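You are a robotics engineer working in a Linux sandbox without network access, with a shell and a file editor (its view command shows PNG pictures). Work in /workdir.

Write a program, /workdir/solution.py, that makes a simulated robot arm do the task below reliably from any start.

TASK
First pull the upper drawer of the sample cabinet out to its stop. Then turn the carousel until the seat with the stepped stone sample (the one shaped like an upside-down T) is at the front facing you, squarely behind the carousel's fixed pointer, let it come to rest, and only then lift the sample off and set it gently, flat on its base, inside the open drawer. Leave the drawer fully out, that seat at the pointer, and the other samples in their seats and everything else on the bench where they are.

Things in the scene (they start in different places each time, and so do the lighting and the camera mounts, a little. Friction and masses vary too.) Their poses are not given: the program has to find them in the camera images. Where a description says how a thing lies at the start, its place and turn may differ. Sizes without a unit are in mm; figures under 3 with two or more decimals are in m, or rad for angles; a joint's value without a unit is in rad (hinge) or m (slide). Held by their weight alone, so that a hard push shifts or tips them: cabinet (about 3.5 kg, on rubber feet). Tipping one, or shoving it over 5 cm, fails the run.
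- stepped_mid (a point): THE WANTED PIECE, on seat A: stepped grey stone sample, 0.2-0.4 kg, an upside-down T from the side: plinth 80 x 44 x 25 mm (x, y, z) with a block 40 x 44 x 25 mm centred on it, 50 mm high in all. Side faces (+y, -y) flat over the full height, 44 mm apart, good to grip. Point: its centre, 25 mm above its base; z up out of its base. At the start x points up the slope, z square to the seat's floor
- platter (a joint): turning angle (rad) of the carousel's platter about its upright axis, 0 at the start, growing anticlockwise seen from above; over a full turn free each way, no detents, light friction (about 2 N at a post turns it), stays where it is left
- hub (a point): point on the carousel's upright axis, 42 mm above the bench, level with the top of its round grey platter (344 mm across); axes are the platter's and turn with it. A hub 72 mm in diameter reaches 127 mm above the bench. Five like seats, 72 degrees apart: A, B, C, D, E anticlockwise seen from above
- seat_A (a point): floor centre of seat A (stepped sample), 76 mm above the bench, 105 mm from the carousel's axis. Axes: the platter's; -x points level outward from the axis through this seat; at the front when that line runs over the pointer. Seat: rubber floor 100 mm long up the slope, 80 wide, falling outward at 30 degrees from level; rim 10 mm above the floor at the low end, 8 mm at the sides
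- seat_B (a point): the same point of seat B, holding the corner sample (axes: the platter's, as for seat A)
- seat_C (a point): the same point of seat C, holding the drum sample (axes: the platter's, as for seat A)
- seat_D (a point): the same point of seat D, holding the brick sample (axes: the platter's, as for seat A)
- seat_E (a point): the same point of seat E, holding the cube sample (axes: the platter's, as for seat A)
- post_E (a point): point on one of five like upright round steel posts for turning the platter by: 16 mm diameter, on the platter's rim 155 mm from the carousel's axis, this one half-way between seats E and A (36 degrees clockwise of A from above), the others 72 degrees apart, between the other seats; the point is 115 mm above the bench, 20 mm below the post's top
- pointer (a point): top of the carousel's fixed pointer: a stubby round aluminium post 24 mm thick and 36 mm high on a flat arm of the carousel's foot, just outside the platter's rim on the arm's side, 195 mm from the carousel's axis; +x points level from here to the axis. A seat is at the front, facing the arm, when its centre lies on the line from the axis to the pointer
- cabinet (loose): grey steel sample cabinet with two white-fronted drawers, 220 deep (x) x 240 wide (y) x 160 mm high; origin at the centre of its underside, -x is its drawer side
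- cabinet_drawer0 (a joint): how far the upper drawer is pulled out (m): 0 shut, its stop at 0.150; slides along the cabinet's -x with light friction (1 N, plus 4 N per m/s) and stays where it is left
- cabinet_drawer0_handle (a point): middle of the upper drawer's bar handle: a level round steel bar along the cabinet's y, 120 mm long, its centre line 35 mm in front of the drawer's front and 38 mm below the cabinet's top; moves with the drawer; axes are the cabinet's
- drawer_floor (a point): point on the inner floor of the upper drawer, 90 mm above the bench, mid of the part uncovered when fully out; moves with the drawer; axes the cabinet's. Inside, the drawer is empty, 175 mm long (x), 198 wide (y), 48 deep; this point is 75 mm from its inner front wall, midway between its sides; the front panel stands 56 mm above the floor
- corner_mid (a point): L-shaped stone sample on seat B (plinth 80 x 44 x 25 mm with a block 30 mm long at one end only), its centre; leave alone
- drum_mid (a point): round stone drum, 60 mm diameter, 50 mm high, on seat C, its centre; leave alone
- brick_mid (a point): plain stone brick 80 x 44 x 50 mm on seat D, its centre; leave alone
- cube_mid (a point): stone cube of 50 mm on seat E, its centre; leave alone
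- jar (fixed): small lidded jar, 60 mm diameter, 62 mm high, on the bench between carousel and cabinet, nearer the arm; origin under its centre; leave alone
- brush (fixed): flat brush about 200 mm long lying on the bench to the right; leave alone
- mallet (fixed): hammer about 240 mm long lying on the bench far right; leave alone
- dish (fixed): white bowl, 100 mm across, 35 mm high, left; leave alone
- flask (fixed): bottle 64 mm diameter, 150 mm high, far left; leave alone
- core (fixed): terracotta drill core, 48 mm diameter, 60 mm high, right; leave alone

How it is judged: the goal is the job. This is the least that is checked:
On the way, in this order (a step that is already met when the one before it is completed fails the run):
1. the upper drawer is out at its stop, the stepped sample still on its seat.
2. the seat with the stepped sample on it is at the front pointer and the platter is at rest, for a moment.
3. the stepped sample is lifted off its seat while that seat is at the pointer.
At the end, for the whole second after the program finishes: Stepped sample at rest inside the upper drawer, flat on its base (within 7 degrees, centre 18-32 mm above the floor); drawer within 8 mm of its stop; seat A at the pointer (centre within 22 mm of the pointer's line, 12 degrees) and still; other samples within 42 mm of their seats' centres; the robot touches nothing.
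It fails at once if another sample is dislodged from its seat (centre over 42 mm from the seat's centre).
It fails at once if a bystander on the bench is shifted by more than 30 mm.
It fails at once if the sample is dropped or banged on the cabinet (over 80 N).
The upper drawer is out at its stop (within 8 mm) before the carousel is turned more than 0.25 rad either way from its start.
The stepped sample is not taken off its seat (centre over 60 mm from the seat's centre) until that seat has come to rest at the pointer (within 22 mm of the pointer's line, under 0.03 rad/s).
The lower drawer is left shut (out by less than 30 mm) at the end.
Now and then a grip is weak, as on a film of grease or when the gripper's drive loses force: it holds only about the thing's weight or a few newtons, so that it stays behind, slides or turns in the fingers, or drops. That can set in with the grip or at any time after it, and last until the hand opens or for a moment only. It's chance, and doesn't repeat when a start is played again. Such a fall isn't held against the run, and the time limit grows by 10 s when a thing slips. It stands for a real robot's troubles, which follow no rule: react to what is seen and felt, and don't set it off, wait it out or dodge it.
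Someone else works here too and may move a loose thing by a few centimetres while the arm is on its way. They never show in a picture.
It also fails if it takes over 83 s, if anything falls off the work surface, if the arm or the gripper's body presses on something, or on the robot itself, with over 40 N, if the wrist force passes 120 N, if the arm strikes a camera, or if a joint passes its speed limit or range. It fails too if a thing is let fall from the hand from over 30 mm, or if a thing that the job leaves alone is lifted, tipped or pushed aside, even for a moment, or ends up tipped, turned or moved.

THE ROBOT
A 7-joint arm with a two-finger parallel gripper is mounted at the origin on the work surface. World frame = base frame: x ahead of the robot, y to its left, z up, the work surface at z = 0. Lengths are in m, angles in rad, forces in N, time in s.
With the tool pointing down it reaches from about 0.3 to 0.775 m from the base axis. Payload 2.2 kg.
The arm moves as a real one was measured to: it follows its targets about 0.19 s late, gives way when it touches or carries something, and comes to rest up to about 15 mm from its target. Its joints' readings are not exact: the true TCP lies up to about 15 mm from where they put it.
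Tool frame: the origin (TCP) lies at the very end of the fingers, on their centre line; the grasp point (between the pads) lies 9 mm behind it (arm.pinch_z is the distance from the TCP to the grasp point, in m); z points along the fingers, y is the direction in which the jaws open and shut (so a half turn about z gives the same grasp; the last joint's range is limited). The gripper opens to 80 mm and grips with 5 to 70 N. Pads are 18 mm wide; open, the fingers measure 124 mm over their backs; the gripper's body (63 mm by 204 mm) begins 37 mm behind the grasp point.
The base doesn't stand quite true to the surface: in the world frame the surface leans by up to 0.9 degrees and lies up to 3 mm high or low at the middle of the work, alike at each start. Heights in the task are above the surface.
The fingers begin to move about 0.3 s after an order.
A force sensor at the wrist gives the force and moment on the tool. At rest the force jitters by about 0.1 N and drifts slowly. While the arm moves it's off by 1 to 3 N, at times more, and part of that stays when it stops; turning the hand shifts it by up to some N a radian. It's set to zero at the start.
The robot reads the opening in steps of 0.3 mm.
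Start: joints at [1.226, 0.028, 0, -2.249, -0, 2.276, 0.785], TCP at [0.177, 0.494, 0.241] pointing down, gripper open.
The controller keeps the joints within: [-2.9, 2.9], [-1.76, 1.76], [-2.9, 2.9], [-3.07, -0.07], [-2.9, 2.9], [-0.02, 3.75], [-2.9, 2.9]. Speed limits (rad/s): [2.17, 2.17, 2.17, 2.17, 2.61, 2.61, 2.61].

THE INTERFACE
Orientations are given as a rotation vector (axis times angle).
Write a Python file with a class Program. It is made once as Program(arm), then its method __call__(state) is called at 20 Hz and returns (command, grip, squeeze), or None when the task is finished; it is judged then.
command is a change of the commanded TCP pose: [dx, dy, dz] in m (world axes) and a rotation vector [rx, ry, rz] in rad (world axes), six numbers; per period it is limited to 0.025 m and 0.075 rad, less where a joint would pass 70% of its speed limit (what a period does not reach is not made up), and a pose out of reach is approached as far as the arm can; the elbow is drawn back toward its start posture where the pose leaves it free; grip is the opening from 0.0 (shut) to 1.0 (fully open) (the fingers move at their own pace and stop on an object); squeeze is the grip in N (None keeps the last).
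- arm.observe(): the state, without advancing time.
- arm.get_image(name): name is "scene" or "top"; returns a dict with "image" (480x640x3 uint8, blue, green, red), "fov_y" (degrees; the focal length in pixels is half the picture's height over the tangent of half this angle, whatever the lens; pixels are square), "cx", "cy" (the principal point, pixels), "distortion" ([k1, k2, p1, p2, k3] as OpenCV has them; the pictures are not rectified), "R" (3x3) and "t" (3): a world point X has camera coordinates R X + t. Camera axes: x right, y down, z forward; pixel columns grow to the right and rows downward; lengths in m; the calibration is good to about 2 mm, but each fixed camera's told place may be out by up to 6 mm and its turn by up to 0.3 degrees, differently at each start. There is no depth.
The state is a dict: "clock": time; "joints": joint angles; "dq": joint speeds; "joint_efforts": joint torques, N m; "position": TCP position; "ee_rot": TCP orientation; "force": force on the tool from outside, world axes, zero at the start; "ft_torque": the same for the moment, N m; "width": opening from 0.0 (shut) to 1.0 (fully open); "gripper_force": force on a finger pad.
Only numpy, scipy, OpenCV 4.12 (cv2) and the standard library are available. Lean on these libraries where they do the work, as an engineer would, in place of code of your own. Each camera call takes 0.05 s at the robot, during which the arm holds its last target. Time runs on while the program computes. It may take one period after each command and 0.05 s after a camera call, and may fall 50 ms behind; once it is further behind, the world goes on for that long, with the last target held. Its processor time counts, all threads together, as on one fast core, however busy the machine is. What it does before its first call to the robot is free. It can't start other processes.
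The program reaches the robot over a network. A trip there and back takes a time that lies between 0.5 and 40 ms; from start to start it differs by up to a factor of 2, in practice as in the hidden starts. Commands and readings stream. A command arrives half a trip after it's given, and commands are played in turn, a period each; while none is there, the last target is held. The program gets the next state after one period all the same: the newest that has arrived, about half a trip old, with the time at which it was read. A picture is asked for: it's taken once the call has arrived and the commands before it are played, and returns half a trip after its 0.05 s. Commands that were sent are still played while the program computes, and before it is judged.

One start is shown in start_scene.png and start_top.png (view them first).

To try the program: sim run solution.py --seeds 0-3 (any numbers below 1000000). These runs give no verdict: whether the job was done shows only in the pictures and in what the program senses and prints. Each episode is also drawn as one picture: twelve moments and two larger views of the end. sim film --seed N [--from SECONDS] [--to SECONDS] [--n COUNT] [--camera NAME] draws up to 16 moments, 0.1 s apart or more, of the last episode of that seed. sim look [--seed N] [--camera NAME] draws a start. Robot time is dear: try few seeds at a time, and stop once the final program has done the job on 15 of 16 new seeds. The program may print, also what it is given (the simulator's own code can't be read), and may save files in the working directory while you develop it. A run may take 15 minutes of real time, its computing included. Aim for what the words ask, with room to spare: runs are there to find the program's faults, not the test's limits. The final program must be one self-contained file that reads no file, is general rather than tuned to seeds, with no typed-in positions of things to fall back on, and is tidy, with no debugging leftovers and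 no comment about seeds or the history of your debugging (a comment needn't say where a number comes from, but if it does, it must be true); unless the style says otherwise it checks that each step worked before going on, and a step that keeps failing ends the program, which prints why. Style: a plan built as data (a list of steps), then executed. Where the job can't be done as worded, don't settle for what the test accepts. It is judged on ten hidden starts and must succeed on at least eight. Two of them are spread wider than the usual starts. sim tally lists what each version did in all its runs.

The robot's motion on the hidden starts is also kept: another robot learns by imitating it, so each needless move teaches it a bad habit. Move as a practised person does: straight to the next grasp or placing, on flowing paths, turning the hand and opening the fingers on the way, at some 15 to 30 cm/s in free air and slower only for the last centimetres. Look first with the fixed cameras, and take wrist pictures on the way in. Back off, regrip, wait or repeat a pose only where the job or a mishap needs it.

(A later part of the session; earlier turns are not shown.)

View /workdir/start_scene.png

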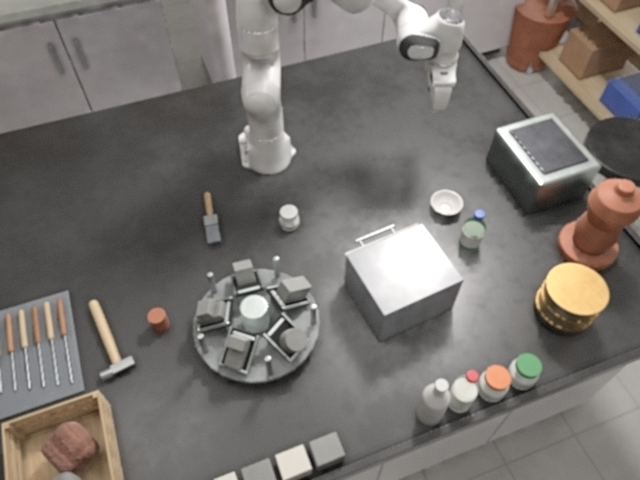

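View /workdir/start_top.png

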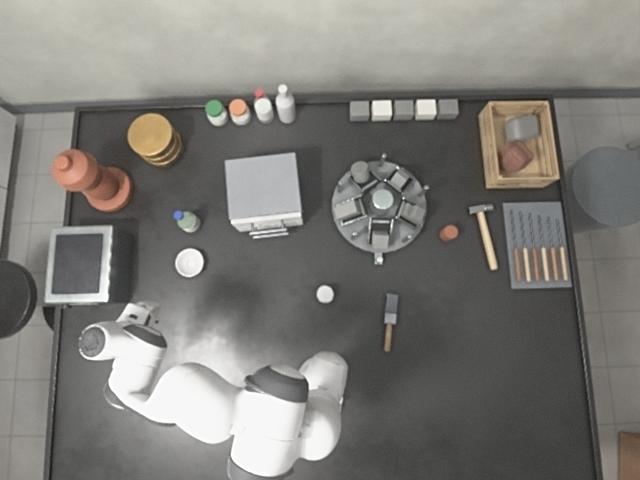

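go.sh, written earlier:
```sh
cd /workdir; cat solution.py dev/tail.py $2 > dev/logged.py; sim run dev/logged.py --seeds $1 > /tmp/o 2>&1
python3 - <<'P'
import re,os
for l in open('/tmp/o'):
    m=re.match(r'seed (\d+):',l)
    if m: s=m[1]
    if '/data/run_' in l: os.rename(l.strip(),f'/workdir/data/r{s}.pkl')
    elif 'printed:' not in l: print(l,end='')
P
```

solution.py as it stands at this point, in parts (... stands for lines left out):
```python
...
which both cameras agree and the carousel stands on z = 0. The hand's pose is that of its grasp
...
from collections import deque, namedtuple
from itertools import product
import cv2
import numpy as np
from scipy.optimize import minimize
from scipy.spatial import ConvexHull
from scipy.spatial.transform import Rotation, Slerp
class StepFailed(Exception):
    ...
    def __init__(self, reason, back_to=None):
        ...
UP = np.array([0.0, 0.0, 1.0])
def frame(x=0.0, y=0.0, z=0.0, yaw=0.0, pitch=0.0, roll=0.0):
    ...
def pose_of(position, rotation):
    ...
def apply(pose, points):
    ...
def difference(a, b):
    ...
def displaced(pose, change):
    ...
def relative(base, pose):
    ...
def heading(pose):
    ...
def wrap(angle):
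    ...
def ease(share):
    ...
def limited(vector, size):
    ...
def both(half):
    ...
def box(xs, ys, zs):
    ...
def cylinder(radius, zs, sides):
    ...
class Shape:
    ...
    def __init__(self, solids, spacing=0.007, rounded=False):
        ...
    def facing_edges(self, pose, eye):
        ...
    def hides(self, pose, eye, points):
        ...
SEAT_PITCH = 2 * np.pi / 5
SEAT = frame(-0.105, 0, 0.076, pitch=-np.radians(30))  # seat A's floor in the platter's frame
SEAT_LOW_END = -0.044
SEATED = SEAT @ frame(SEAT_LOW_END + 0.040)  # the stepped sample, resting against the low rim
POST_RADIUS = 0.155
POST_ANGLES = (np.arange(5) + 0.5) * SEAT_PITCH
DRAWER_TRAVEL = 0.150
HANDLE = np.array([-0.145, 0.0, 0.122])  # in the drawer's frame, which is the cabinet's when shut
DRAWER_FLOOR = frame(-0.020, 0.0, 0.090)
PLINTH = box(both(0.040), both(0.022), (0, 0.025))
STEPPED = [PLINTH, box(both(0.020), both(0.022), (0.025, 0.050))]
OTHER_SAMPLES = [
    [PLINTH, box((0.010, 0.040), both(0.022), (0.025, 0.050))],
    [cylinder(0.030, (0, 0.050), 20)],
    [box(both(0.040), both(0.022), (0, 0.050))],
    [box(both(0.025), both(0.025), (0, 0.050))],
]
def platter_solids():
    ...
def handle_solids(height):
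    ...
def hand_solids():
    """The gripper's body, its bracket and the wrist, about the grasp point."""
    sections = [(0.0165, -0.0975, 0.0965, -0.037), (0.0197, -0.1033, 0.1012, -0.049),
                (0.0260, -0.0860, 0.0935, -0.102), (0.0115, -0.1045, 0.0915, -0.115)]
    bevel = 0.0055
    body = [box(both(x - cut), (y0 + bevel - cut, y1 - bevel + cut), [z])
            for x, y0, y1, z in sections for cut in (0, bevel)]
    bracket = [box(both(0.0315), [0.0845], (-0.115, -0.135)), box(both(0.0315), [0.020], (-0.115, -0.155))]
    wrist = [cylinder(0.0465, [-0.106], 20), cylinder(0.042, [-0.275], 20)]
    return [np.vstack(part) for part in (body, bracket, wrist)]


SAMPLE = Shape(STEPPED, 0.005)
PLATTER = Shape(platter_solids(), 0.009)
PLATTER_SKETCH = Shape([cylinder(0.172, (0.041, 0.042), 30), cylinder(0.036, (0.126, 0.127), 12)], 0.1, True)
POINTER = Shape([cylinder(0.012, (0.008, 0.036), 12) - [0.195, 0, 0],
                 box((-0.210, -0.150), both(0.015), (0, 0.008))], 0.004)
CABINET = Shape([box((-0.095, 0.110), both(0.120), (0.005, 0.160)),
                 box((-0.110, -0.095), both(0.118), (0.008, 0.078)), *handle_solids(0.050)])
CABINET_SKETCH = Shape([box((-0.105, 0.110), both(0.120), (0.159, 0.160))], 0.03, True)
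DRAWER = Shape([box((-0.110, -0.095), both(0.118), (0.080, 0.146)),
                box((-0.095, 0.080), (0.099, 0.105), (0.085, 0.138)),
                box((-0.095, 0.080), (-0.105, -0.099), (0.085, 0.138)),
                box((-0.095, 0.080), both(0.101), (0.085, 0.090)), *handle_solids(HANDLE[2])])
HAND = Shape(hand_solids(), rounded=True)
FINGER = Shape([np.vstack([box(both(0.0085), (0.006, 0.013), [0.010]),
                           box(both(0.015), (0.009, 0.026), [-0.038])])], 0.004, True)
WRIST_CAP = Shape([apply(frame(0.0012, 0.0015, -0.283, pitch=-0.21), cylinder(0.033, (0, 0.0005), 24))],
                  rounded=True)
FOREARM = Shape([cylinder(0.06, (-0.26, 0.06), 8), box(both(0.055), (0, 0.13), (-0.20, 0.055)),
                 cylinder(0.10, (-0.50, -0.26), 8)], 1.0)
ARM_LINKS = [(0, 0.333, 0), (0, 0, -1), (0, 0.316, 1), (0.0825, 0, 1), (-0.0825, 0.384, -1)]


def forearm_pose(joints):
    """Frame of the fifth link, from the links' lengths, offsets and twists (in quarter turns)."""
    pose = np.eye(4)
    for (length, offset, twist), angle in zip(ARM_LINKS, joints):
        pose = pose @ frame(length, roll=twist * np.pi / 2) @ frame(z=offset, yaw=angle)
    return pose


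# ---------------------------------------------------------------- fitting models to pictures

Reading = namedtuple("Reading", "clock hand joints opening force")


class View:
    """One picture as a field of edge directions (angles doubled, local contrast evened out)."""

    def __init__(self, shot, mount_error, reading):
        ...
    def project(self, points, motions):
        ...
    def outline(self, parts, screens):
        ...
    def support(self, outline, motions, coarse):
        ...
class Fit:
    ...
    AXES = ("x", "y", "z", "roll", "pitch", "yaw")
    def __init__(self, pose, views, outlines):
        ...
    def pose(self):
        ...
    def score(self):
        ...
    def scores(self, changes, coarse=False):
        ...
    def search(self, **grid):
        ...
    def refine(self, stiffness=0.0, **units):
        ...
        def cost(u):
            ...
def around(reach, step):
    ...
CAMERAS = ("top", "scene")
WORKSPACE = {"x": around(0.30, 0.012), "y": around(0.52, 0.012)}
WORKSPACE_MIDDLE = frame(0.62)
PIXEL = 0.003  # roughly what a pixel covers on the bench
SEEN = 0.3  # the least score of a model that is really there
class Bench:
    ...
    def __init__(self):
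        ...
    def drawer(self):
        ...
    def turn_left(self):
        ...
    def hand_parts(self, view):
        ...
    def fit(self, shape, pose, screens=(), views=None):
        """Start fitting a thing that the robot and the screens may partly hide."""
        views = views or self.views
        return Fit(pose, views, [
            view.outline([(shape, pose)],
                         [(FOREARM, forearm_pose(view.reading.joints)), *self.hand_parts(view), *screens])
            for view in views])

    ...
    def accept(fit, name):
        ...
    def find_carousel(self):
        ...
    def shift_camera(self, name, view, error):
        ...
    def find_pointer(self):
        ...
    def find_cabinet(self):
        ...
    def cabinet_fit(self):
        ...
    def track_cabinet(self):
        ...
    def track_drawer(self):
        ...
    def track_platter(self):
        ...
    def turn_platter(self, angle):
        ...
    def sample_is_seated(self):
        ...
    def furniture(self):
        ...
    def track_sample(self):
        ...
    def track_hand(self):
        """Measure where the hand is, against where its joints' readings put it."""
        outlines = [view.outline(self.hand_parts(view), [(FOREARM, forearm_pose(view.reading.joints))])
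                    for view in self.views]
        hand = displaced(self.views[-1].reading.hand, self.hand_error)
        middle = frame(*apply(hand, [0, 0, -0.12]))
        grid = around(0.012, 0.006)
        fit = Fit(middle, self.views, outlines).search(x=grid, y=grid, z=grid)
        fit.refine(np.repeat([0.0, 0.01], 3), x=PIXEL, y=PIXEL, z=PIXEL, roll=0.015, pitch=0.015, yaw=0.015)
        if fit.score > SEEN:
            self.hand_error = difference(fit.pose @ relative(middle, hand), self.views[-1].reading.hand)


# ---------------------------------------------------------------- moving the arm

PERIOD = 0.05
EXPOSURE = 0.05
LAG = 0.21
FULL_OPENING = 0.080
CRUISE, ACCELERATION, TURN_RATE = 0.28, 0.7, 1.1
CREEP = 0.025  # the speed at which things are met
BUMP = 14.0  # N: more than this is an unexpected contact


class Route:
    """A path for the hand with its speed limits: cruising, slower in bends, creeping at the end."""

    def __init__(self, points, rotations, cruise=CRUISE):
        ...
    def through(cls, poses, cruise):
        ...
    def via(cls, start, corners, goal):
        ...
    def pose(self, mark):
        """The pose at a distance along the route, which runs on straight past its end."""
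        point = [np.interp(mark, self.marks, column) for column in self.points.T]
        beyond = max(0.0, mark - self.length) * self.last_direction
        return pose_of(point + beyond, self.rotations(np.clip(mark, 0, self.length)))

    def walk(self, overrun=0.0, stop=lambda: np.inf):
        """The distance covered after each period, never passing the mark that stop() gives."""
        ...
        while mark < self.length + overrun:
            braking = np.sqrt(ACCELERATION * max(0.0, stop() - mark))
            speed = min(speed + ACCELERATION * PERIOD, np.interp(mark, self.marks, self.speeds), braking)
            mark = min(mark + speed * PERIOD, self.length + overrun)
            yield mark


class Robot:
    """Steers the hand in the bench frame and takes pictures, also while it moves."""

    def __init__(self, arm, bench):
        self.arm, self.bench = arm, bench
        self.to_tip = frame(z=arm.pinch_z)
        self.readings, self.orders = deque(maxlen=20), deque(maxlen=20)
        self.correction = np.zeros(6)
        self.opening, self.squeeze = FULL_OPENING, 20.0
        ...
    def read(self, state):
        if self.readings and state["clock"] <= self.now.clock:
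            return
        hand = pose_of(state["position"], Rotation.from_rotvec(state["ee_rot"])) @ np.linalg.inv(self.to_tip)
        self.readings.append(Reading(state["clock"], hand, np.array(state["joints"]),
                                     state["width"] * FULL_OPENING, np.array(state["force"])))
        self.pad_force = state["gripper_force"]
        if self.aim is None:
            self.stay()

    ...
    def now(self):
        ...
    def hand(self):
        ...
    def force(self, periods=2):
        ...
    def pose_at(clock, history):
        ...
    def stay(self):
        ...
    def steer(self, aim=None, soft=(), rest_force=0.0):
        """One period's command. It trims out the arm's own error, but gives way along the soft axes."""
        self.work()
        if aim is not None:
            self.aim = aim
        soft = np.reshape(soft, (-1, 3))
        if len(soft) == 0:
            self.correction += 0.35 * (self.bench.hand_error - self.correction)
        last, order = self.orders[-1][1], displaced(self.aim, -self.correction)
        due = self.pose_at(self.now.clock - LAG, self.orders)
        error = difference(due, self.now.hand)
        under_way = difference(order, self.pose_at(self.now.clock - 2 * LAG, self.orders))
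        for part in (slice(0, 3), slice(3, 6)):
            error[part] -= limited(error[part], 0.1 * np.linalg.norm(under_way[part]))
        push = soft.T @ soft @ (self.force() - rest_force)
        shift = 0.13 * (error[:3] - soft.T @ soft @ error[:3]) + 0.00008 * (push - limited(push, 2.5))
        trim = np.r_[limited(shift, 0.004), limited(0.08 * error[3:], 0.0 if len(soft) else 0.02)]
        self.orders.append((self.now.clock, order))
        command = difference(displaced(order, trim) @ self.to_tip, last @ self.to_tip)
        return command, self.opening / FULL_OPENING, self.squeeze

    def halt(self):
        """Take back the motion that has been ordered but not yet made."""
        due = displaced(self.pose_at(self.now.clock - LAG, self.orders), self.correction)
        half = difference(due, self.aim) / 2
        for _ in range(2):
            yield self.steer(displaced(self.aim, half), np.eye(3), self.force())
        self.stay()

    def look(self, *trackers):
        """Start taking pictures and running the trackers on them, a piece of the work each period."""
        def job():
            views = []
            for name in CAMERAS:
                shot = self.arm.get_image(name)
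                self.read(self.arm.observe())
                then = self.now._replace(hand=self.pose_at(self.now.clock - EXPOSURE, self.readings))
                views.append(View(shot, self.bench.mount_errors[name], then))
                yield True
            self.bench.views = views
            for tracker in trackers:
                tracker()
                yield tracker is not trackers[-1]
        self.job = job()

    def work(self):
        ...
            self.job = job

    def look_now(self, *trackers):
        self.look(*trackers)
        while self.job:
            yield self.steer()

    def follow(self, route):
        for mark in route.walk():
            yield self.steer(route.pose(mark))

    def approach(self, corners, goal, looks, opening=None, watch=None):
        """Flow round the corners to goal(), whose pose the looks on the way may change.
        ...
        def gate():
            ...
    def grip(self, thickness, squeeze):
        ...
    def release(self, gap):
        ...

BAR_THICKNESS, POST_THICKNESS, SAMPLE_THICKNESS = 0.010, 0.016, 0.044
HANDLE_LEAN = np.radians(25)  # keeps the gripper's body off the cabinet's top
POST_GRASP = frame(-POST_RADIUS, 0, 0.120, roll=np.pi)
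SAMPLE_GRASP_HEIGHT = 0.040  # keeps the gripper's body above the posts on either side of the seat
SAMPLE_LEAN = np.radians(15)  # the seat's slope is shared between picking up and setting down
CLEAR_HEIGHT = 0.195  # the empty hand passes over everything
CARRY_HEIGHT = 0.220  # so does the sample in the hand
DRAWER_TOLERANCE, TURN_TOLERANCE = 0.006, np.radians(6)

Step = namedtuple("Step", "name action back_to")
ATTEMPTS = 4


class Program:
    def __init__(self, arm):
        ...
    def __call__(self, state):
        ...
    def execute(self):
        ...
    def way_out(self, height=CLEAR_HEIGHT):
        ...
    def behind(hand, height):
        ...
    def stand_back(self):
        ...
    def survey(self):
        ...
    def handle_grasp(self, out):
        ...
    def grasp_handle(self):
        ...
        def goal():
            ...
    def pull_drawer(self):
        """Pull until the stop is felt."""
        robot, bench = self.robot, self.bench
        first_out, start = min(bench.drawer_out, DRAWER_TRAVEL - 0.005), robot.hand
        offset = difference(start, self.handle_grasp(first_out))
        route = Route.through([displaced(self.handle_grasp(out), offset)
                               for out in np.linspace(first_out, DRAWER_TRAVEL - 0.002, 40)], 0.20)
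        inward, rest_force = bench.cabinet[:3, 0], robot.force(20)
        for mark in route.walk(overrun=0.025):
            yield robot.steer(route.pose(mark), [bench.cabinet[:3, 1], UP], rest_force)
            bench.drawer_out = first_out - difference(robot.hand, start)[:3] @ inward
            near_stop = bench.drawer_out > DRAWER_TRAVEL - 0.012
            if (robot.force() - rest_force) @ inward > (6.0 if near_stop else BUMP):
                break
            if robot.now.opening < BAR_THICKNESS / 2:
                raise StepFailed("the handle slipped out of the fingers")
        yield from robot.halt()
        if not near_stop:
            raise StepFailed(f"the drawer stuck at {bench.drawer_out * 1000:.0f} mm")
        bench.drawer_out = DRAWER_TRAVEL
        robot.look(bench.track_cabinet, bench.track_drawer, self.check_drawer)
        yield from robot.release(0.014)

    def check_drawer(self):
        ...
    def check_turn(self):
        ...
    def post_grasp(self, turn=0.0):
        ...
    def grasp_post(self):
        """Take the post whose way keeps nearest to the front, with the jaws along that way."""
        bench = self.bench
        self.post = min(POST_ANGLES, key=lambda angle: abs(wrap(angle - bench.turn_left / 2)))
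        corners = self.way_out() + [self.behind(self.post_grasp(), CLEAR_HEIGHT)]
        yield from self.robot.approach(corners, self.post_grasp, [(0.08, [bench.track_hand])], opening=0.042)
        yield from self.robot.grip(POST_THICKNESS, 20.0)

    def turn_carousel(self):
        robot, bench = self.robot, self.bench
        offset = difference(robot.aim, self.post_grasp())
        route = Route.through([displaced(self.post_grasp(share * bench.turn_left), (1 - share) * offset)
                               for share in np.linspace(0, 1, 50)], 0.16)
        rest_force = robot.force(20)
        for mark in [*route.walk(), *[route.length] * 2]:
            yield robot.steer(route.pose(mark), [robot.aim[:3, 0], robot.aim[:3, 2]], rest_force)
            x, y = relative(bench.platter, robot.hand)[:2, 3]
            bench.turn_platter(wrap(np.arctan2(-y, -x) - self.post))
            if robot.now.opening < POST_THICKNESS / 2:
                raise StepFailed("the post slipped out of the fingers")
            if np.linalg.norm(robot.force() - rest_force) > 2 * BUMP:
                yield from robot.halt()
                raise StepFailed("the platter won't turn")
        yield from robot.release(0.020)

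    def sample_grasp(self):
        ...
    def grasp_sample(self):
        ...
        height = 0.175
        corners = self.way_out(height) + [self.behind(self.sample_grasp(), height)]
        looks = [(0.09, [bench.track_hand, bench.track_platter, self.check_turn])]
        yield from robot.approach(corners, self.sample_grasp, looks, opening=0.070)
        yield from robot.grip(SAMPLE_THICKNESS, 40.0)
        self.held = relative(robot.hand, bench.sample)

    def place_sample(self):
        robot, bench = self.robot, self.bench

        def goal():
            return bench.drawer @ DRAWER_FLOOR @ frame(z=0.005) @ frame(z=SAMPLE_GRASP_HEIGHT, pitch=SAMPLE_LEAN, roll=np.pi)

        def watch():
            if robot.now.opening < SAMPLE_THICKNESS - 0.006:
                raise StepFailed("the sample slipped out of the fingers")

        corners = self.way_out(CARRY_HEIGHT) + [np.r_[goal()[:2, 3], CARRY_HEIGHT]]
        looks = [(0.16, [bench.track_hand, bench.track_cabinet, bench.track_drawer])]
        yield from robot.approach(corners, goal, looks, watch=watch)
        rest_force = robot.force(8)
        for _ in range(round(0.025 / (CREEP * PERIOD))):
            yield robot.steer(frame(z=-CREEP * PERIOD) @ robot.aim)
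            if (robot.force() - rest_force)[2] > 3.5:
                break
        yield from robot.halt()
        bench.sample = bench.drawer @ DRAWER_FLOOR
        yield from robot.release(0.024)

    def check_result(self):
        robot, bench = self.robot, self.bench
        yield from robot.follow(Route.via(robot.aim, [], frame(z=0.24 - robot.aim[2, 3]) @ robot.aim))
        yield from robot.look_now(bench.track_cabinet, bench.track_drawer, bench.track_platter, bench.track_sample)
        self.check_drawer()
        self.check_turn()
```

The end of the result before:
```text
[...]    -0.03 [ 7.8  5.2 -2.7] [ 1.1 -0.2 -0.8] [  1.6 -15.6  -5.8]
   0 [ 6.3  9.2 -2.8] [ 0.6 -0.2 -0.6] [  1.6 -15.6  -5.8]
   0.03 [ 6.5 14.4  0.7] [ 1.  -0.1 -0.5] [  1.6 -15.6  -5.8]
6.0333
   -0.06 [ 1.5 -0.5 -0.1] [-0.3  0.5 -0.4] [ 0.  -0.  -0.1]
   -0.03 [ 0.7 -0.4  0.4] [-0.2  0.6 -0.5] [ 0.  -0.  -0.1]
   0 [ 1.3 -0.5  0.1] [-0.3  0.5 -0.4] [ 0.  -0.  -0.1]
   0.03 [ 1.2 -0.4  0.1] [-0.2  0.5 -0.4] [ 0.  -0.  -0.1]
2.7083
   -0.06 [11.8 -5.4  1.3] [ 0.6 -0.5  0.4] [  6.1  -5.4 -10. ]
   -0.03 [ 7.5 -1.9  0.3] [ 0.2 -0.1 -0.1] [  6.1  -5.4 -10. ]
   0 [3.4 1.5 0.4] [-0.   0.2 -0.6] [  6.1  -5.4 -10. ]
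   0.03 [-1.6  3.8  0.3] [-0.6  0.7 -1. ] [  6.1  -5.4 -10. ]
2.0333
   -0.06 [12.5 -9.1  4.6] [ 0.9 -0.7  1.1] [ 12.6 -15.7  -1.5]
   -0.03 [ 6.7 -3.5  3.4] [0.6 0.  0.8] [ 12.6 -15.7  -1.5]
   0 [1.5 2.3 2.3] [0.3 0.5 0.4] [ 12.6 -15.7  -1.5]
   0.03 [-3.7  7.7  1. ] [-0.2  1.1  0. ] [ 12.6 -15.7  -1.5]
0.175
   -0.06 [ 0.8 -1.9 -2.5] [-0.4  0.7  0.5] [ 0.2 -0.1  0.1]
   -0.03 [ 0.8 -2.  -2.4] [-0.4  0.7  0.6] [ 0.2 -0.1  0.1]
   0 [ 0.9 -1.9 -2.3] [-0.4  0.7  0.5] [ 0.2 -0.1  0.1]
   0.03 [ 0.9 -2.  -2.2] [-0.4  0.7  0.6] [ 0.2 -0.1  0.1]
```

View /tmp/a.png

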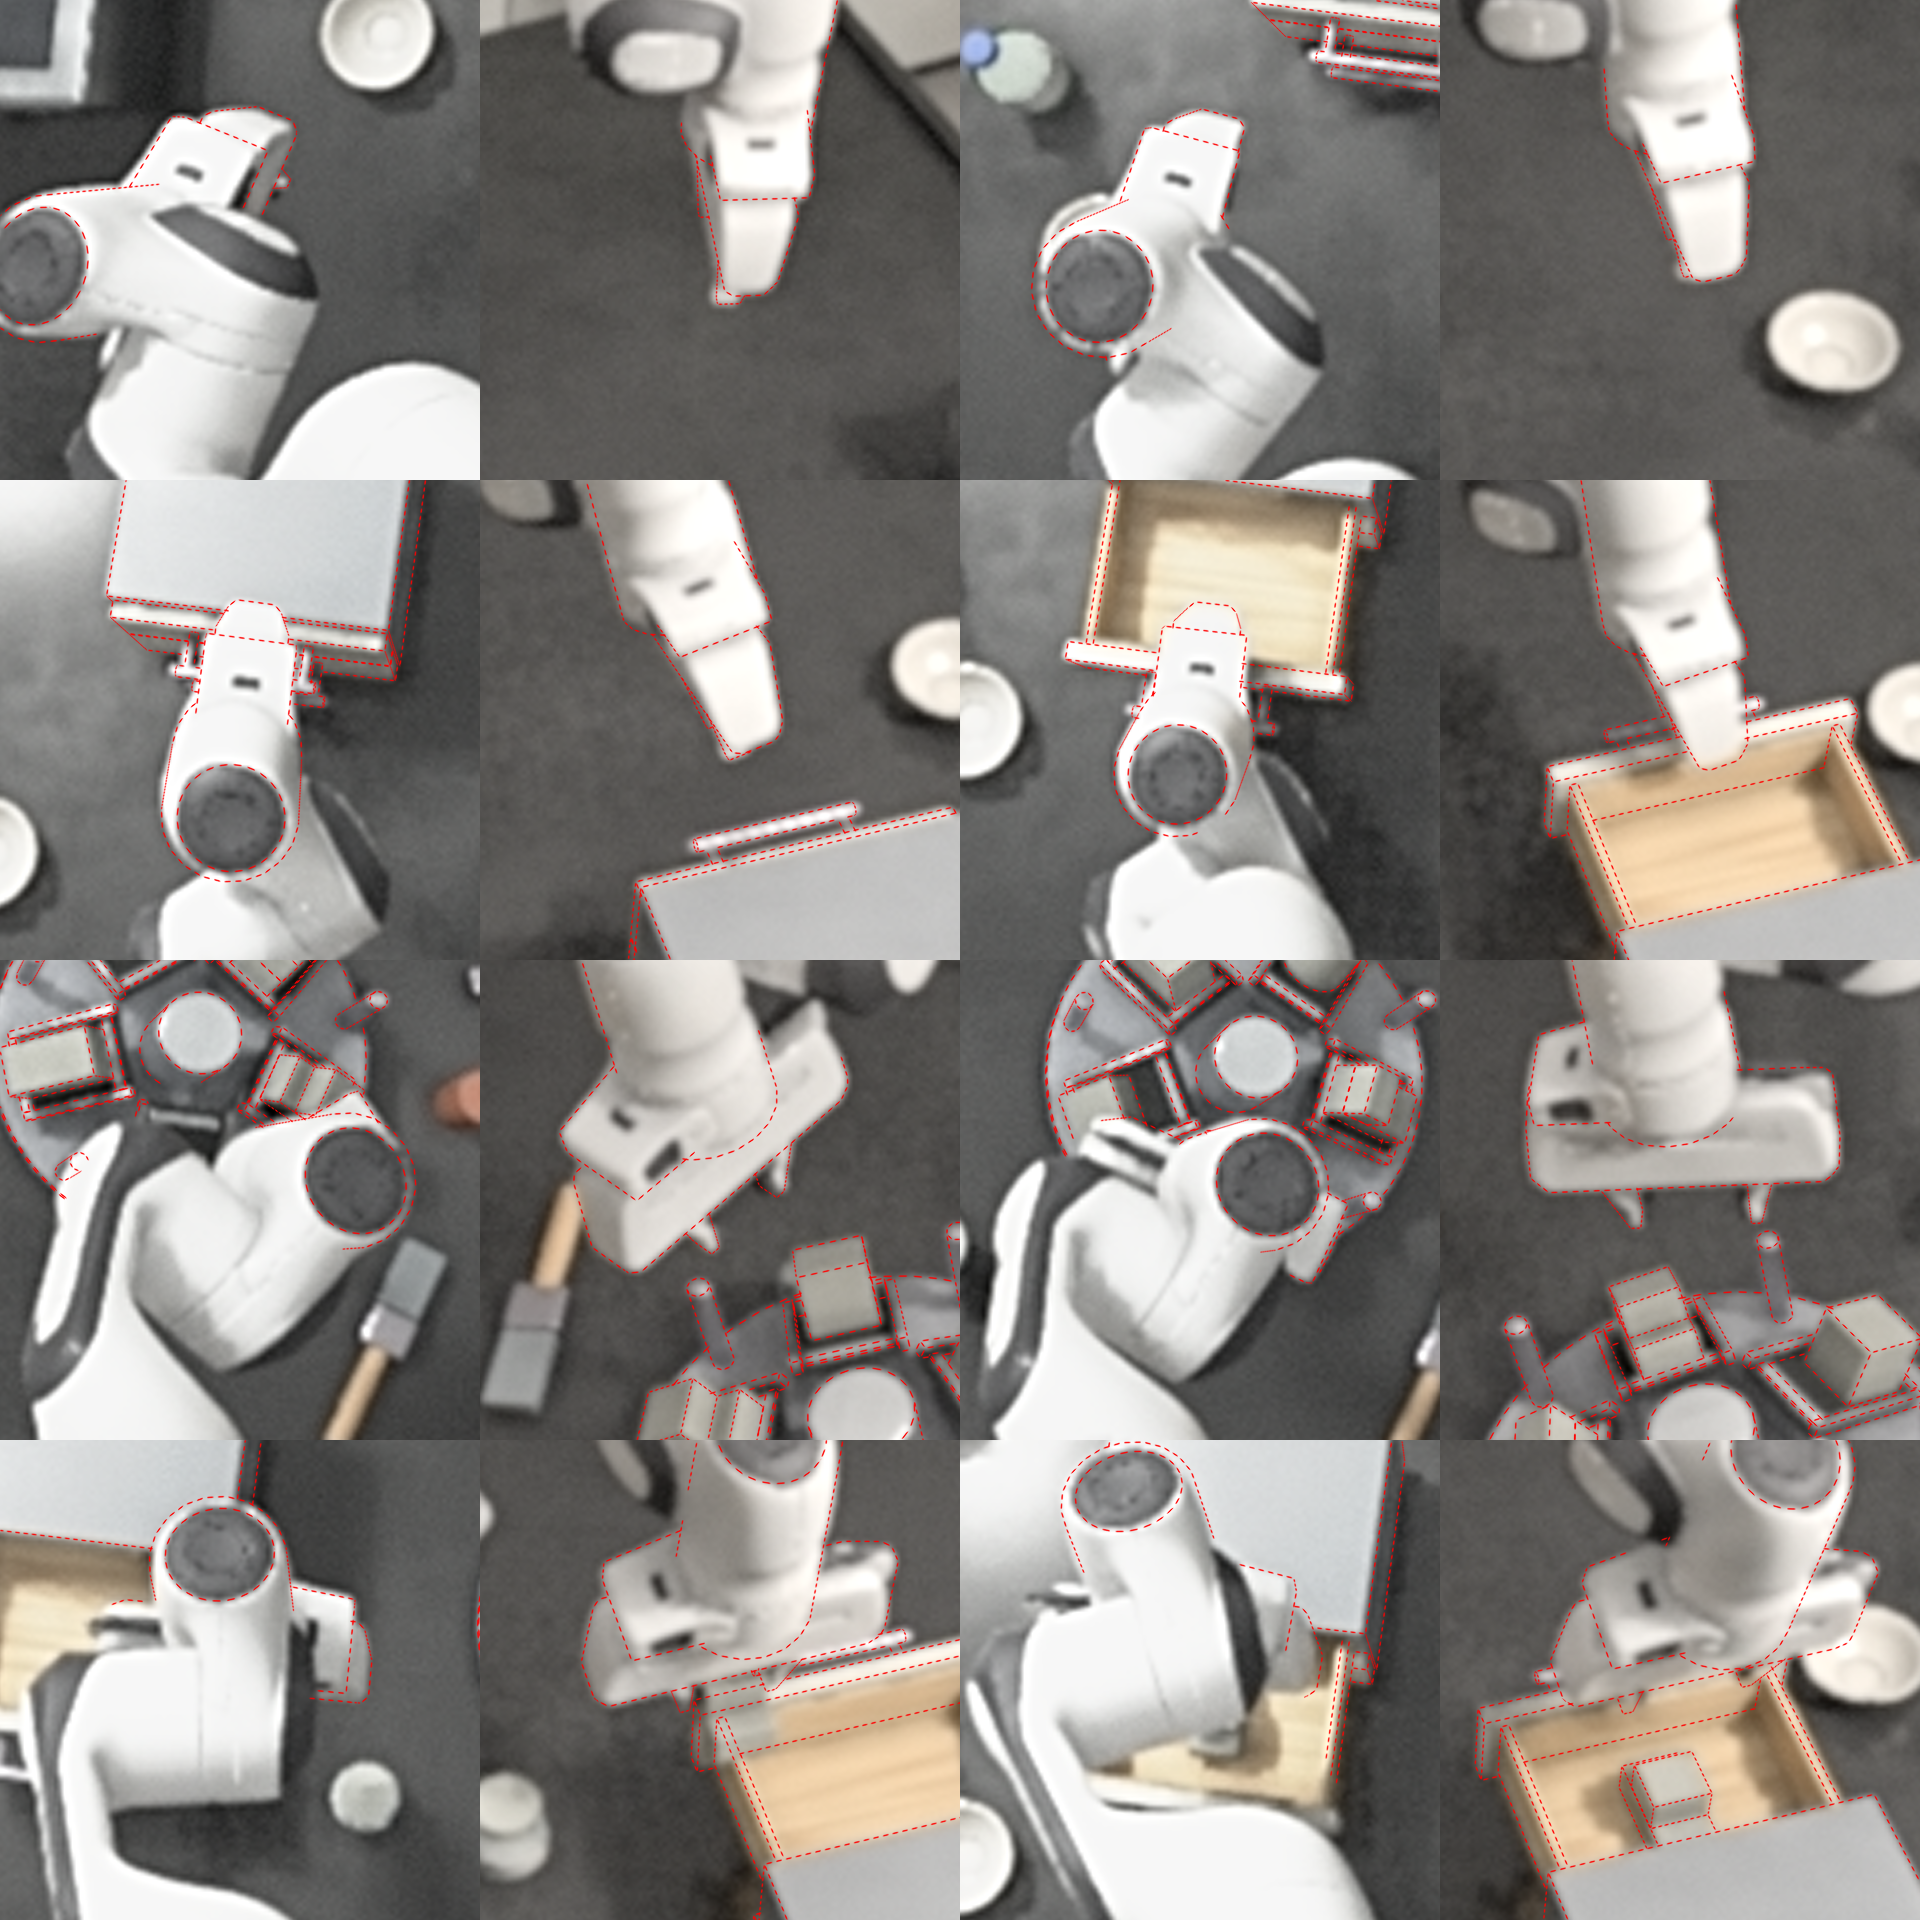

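```bash
cd /workdir; cat > dev/ed.py <<'E'
class Ed:
    def __enter__(s): s.t=open('/workdir/solution.py').read(); return s
    def __exit__(s,e,*a):
        if e is None: open('/workdir/solution.py','w').write(s.t)
    def r(s,a,b):
        assert a in s.t,a
        s.t=s.t.replace(a,b)
    def between(s,a,b,new):
        i=s.t.index(a);j=s.t.index(b,i) if b else len(s.t);s.t=s.t[:i]+new+s.t[j:]
E
PYTHONPATH=dev python3 - <<'E'
from ed import Ed
with Ed() as e:
    e.between("ARM_LINKS = ","\n\n# ------",'''ARM_LINKS = [(0, 0.333, 0), (0, 0, -1), (0, 0.316, 1), (0.0825, 0, 1), (-0.0825, 0.384, -1), (0, 0, 1),
             (0.088, 0.2104, 1)]  # length, offset, twist in quarter turns; the last ends at the grasp point


def link_pose(joints):
    """Frame of the link that follows the given joints."""
    pose = np.eye(4)
    for (length, offset, twist), angle in zip(ARM_LINKS, joints):
        pose = pose @ frame(length, roll=twist * np.pi / 2) @ frame(z=offset, yaw=angle)
    return pose
''')
    e.r("forearm_pose(view.reading.joints)","link_pose(view.reading.joints[:5])")
    e.r('"clock hand joints opening force"','"clock hand joints speeds opening force"')
    e.r('np.array(state["joints"]),\n','np.array(state["joints"]), np.array(state["dq"]),\n')
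    e.r("EXPOSURE = 0.05\nLAG = 0.21\n","""PICTURE_AGE = 0.055  # how much older a picture is than the reading that arrives with it
DELAY = 0.10  # the arm follows its orders after this delay, and then with a lag in each joint
JOINT_LAGS = np.array([0.106, 0.144, 0.093, 0.117, 0.087, 0.088, 0.100])
""")
    e.r("0.28, 0.7, 1.1","0.28, 0.7, 1.0")
    e.between("    def walk(","\n\nclass Robot","")
    e.r("self.length)))\n\n\n\nclass","self.length)))\n\n\nclass")
    e.between("        last, order = self.orders","    def look(self",'''        now = self.now
        (last_done, last), order = self.orders[-1], displaced(self.aim, -self.correction)
        coasting = difference(link_pose(now.joints + JOINT_LAGS * now.speeds), link_pose(now.joints))
        error = difference(self.pose_at(now.clock - DELAY, self.orders), displaced(now.hand, coasting))
        for part in (slice(0, 3), slice(3, 6)):
            error[part] -= limited(error[part], 0.3 * np.linalg.norm(coasting[part]))
        push = soft.T @ soft @ (self.force() - rest_force)
        shift = 0.13 * (error[:3] - soft.T @ soft @ error[:3]) + GIVE * (push - limited(push, 2.0))
        trim = np.r_[limited(shift, 0.004), limited(0.1 * error[3:], 0.0 if len(soft) else 0.02)]
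        if now.clock > last_done:
            self.orders.append((now.clock, last))
        self.orders.append((now.clock + PERIOD, order))
        command = difference(displaced(order, trim) @ self.to_tip, last @ self.to_tip)
        return command, self.opening / FULL_OPENING, self.squeeze

    def halt(self):
        """Take back the motion that has been ordered but not yet made."""
        due = self.pose_at(self.now.clock - DELAY - JOINT_LAGS.mean(), self.orders)
        back = difference(displaced(due, self.correction), self.aim)
        periods = int(np.linalg.norm(back[:3]) / 0.02) + 1
        for _ in range(periods):
            yield self.steer(displaced(self.aim, back / periods), np.eye(3), self.force())
        self.stay()

''')
    e.r("BUMP = 14.0","GIVE = 0.0001  # m per N and period\nBUMP = 14.0")
    e.r("""                yield True
            self.bench.views""","""                yield from [True] * (1 if name == CAMERAS[-1] else 2)
            self.bench.views""")
    e.between("    def follow(","    def grip(",'''    def walk(self, route, overrun=0.0, stop=lambda: np.inf):
        """The distance along a route for each period, never passing the mark that stop() gives.

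        Time lost to a picture is made up over the next few periods, so that the arm keeps flowing."""
        mark, speed, clock = 0.0, 0.0, self.now.clock - PERIOD
        while mark < route.length + overrun:
            span = np.clip(self.now.clock - clock, PERIOD, 1.4 * PERIOD)
            clock = max(clock + span, self.now.clock - PERIOD)
            braking = np.sqrt(ACCELERATION * max(0.0, stop() - mark))
            speed = min(speed + ACCELERATION * span, np.interp(mark, route.marks, route.speeds), braking)
            mark = min(mark + speed * span, route.length + overrun)
            yield mark

    def follow(self, route):
        for mark in self.walk(route):
            yield self.steer(route.pose(mark))

    def approach(self, corners, goal, looks, opening=None, until=None, overrun=0.0):
        """Flow round the corners to goal(), whose pose the looks on the way may change.

        A look is (distance from the goal, trackers). The last stretch waits for the last look.
        The move ends early, and returns True, when until(distance from the goal) holds."""
        planned, looks = goal(), list(looks)
        route = Route.via(self.aim, corners, planned)
        drift, rest_force = np.zeros(6), self.force()

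        def gate():
            pending = np.linalg.norm((difference(goal(), planned) - drift)[:3])
            return route.length - 0.03 if looks or self.job or pending > 0.003 else np.inf

        for mark in self.walk(route, overrun, gate):
            if looks and not self.job and route.length - mark < looks[0][0]:
                self.look(*looks.pop(0)[1])
            if opening is not None and mark > min(0.04, route.length / 4):
                self.opening = opening
            drift += np.clip(0.35 * (difference(goal(), planned) - drift), -DRIFT_STEP, DRIFT_STEP)
            yield self.steer(displaced(route.pose(mark), drift * ease(mark / min(0.08, route.length / 2))))
            if until and until(route.length - mark):
                yield from self.halt()
                return True
            if np.linalg.norm(self.force() - rest_force) > BUMP:
                yield from self.halt()
                raise StepFailed("the hand met something on its way")
        return False

''')
    e.r("GIVE = 0.0001","DRIFT_STEP = np.repeat([0.006, 0.02], 3)  # how far a path follows its goal in a period\nGIVE = 0.0001")
    e.r("route.walk(overrun=0.025)","robot.walk(route, overrun=0.025)")
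    e.between("    def turn_carousel(","            if robot.now.opening < POST",'''    def feel_platter(self):
        """The platter stands as the post in the hand says."""
        x, y = relative(self.bench.platter, self.robot.hand)[:2, 3]
        self.bench.turn_platter(wrap(np.arctan2(-y, -x) - self.post))

    def turn_carousel(self):
        robot, bench = self.robot, self.bench
        self.feel_platter()
        hold = relative(bench.platter, robot.aim)
        route = Route.through([bench.platter @ frame(yaw=turn) @ hold
                               for turn in np.linspace(0, bench.turn_left, 50)], 0.16)
        rest_force = robot.force(20)
        for mark in robot.walk(route):
            yield robot.steer(route.pose(mark), [robot.hand[:3, 0], robot.hand[:3, 2]], rest_force)
            self.feel_platter()
''')
    e.r("        yield from robot.release(0.020)\n","        yield from robot.release(0.020)\n        self.feel_platter()\n")
    e.between("    def place_sample(","    def check_result",'''    def place_sample(self):
        """Carry the sample over and lower it until the drawer's floor is felt."""
        robot, bench = self.robot, self.bench

        def goal():
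            return bench.drawer @ DRAWER_FLOOR @ np.linalg.inv(self.held)

        def landed(distance):
            if robot.now.opening < SAMPLE_THICKNESS - 0.006:
                raise StepFailed("the sample slipped out of the fingers")
            return distance < 0.025 and robot.force(1)[2] - robot.force(20)[2] > 3.5

        corners = self.way_out(CARRY_HEIGHT) + [np.r_[goal()[:2, 3], CARRY_HEIGHT]]
        looks = [(0.12, [bench.track_hand, bench.track_cabinet, bench.track_drawer])]
        yield from robot.approach(corners, goal, looks, until=landed, overrun=0.025)
        bench.sample = bench.drawer @ DRAWER_FLOOR
        yield from robot.release(0.024)

''')
    e.r("CARRY_HEIGHT = 0.220","CARRY_HEIGHT = 0.225")
E
cat > dev/sm.py <<'E'
import pickle,sys,numpy as np,itertools
np.set_printoptions(suppress=True, precision=1, linewidth=190)
for s in sys.argv[1:]:
  L=pickle.load(open(f'/workdir/data/r{s}.pkl','rb'));print('--',s)
  pk=[]
  for ph,g in itertools.groupby(L['log'],key=lambda l:l[1]):
    g=list(g);F=np.array([l[0]['force'] for l in g]);m=F[np.linalg.norm(F,axis=1).argmax()]
    if np.linalg.norm(m)>6: pk.append(f'{ph}{m}')
    if ph.endswith('grip') and len(g)>7: print('  ',ph,'err',(g[7][3]-g[7][2])[:3,3]*1e3,'F',m,end=';')
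    if ph.startswith('place') and ph.endswith('halt'): print(' land z',round(g[0][3][2,3]*1e3,1),end='')
  Q=np.array([l[0]['joints'] for l in L['log']])
  print('\n  ',*pk,'dq',np.abs([l[0]['dq'] for l in L['log']]).max(0),'q4',Q[:,3].min().round(2))
  print('  ',*[e[6:] for e in L['ev'][-4:-1]])
E
bash dev/go.sh 8-11; python3 dev/sm.py 8 9 10 11
```

```text
seed 8: stopped at 0.06 s: the program stopped with an error, or used up its computing time (0.06 s)
  peaks (forces smoothed over 0.04 s; joint_speed as a share of its limit): {'wrist_N': 0.03, 'joint_speed': 0.0}
    Traceback (most recent call last):
      File "/workdir/dev/logged.py", line 943, in __call__
        if st['clock']<82: r=super().__call__(st)
                             ~~~~~~~~~~~~~~~~^^^^
      File "/workdir/dev/logged.py", line 738, in __call__
        return next(self.commands, None)
      File "/workdir/dev/logged.py", line 750, in execute
        yield from step.action()
      File "/workdir/dev/logged.py", line 781, in survey
        yield from self.robot.look_now(bench.find_carousel, bench.find_pointer, bench.find_cabinet)
      File "/workdir/dev/logged.py", line 633, in look_now
        yield self.steer()
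              ~~~~~~~~~~^^
      File "/workdir/dev/logged.py", line 579, in steer
        self.work()
        ~~~~~~~~~^^
      File "/workdir/dev/logged.py", line 627, in work
        if job and next(job, False):
                   ~~~~^^^^^^^^^^^^
      File "/workdir/dev/logged.py", line 616, in job
        then = self.now._replace(hand=self.pose_at(self.now.clock - EXPOSURE, self.readings))
                                                                    ^^^^^^^^
    NameError: name 'EXPOSURE' is not defined
seed 9: stopped at 0.07 s: the program stopped with an error, or used up its computing time (0.07 s)
  peaks (forces smoothed over 0.04 s; joint_speed as a share of its limit): {'wrist_N': 0.03, 'joint_speed': 0.0}
    Traceback (most recent call last):
      File "/workdir/dev/logged.py", line 943, in __call__
        if st['clock']<82: r=super().__call__(st)
                             ~~~~~~~~~~~~~~~~^^^^
      File "/workdir/dev/logged.py", line 738, in __call__
        return next(self.commands, None)
      File "/workdir/dev/logged.py", line 750, in execute
        yield from step.action()
      File "/workdir/dev/logged.py", line 781, in survey
        yield from self.robot.look_now(bench.find_carousel, bench.find_pointer, bench.find_cabinet)
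      File "/workdir/dev/logged.py", line 633, in look_now
        yield self.steer()
              ~~~~~~~~~~^^
      File "/workdir/dev/logged.py", line 579, in steer
        self.work()
        ~~~~~~~~~^^
      File "/workdir/dev/logged.py", line 627, in work
        if job and next(job, False):
                   ~~~~^^^^^^^^^^^^
      File "/workdir/dev/logged.py", line 616, in job
        then = self.now._replace(hand=self.pose_at(self.now.clock - EXPOSURE, self.readings))
                                                                    ^^^^^^^^
    NameError: name 'EXPOSURE' is not defined
seed 10: stopped at 0.06 s: the program stopped with an error, or used up its computing time (0.06 s)
  peaks (forces smoothed over 0.04 s; joint_speed as a share of its limit): {'wrist_N': 0.03, 'joint_speed': 0.0}
    Traceback (most recent call last):
      File "/workdir/dev/logged.py", line 943, in __call__
        if st['clock']<82: r=super().__call__(st)
                             ~~~~~~~~~~~~~~~~^^^^
      File "/workdir/dev/logged.py", line 738, in __call__
        return next(self.commands, None)
      File "/workdir/dev/logged.py", line 750, in execute
        yield from step.action()
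      File "/workdir/dev/logged.py", line 781, in survey
        yield from self.robot.look_now(bench.find_carousel, bench.find_pointer, bench.find_cabinet)
      File "/workdir/dev/logged.py", line 633, in look_now
        yield self.steer()
              ~~~~~~~~~~^^
      File "/workdir/dev/logged.py", line 579, in steer
        self.work()
        ~~~~~~~~~^^
      File "/workdir/dev/logged.py", line 627, in work
        if job and next(job, False):
                   ~~~~^^^^^^^^^^^^
      File "/workdir/dev/logged.py", line 616, in job
        then = self.now._replace(hand=self.pose_at(self.now.clock - EXPOSURE, self.readings))
                                                                    ^^^^^^^^
    NameError: name 'EXPOSURE' is not defined
seed 11: stopped at 0.06 s: the program stopped with an error, or used up its computing time (0.06 s)
  peaks (forces smoothed over 0.04 s; joint_speed as a share of its limit): {'wrist_N': 0.03, 'joint_speed': 0.0}
    Traceback (most recent call last):
      File "/workdir/dev/logged.py", line 943, in __call__
        if st['clock']<82: r=super().__call__(st)
                             ~~~~~~~~~~~~~~~~^^^^
      File "/workdir/dev/logged.py", line 738, in __call__
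        return next(self.commands, None)
      File "/workdir/dev/logged.py", line 750, in execute
        yield from step.action()
      File "/workdir/dev/logged.py", line 781, in survey
        yield from self.robot.look_now(bench.find_carousel, bench.find_pointer, bench.find_cabinet)
      File "/workdir/dev/logged.py", line 633, in look_now
        yield self.steer()
              ~~~~~~~~~~^^
      File "/workdir/dev/logged.py", line 579, in steer
        self.work()
        ~~~~~~~~~^^
      File "/workdir/dev/logged.py", line 627, in work
        if job and next(job, False):
                   ~~~~^^^^^^^^^^^^
      File "/workdir/dev/logged.py", line 616, in job
        then = self.now._replace(hand=self.pose_at(self.now.clock - EXPOSURE, self.readings))
                                                                    ^^^^^^^^
    NameError: name 'EXPOSURE' is not defined
4 run
-- 8
Traceback (most recent call last):
  File "/workdir/dev/sm.py", line 12, in <module>
    print('\n  ',*pk,'dq',np.abs([l[0]['dq'] for l in L['log']]).max(0),'q4',Q[:,3].min().round(2))
                          ~~~~~~~~~~~~~~~~~~~~~~~~~~~~~~~~~~~~~~~~~~^^^
ValueError: zero-size array to reduction operation maximum which has no identity
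```

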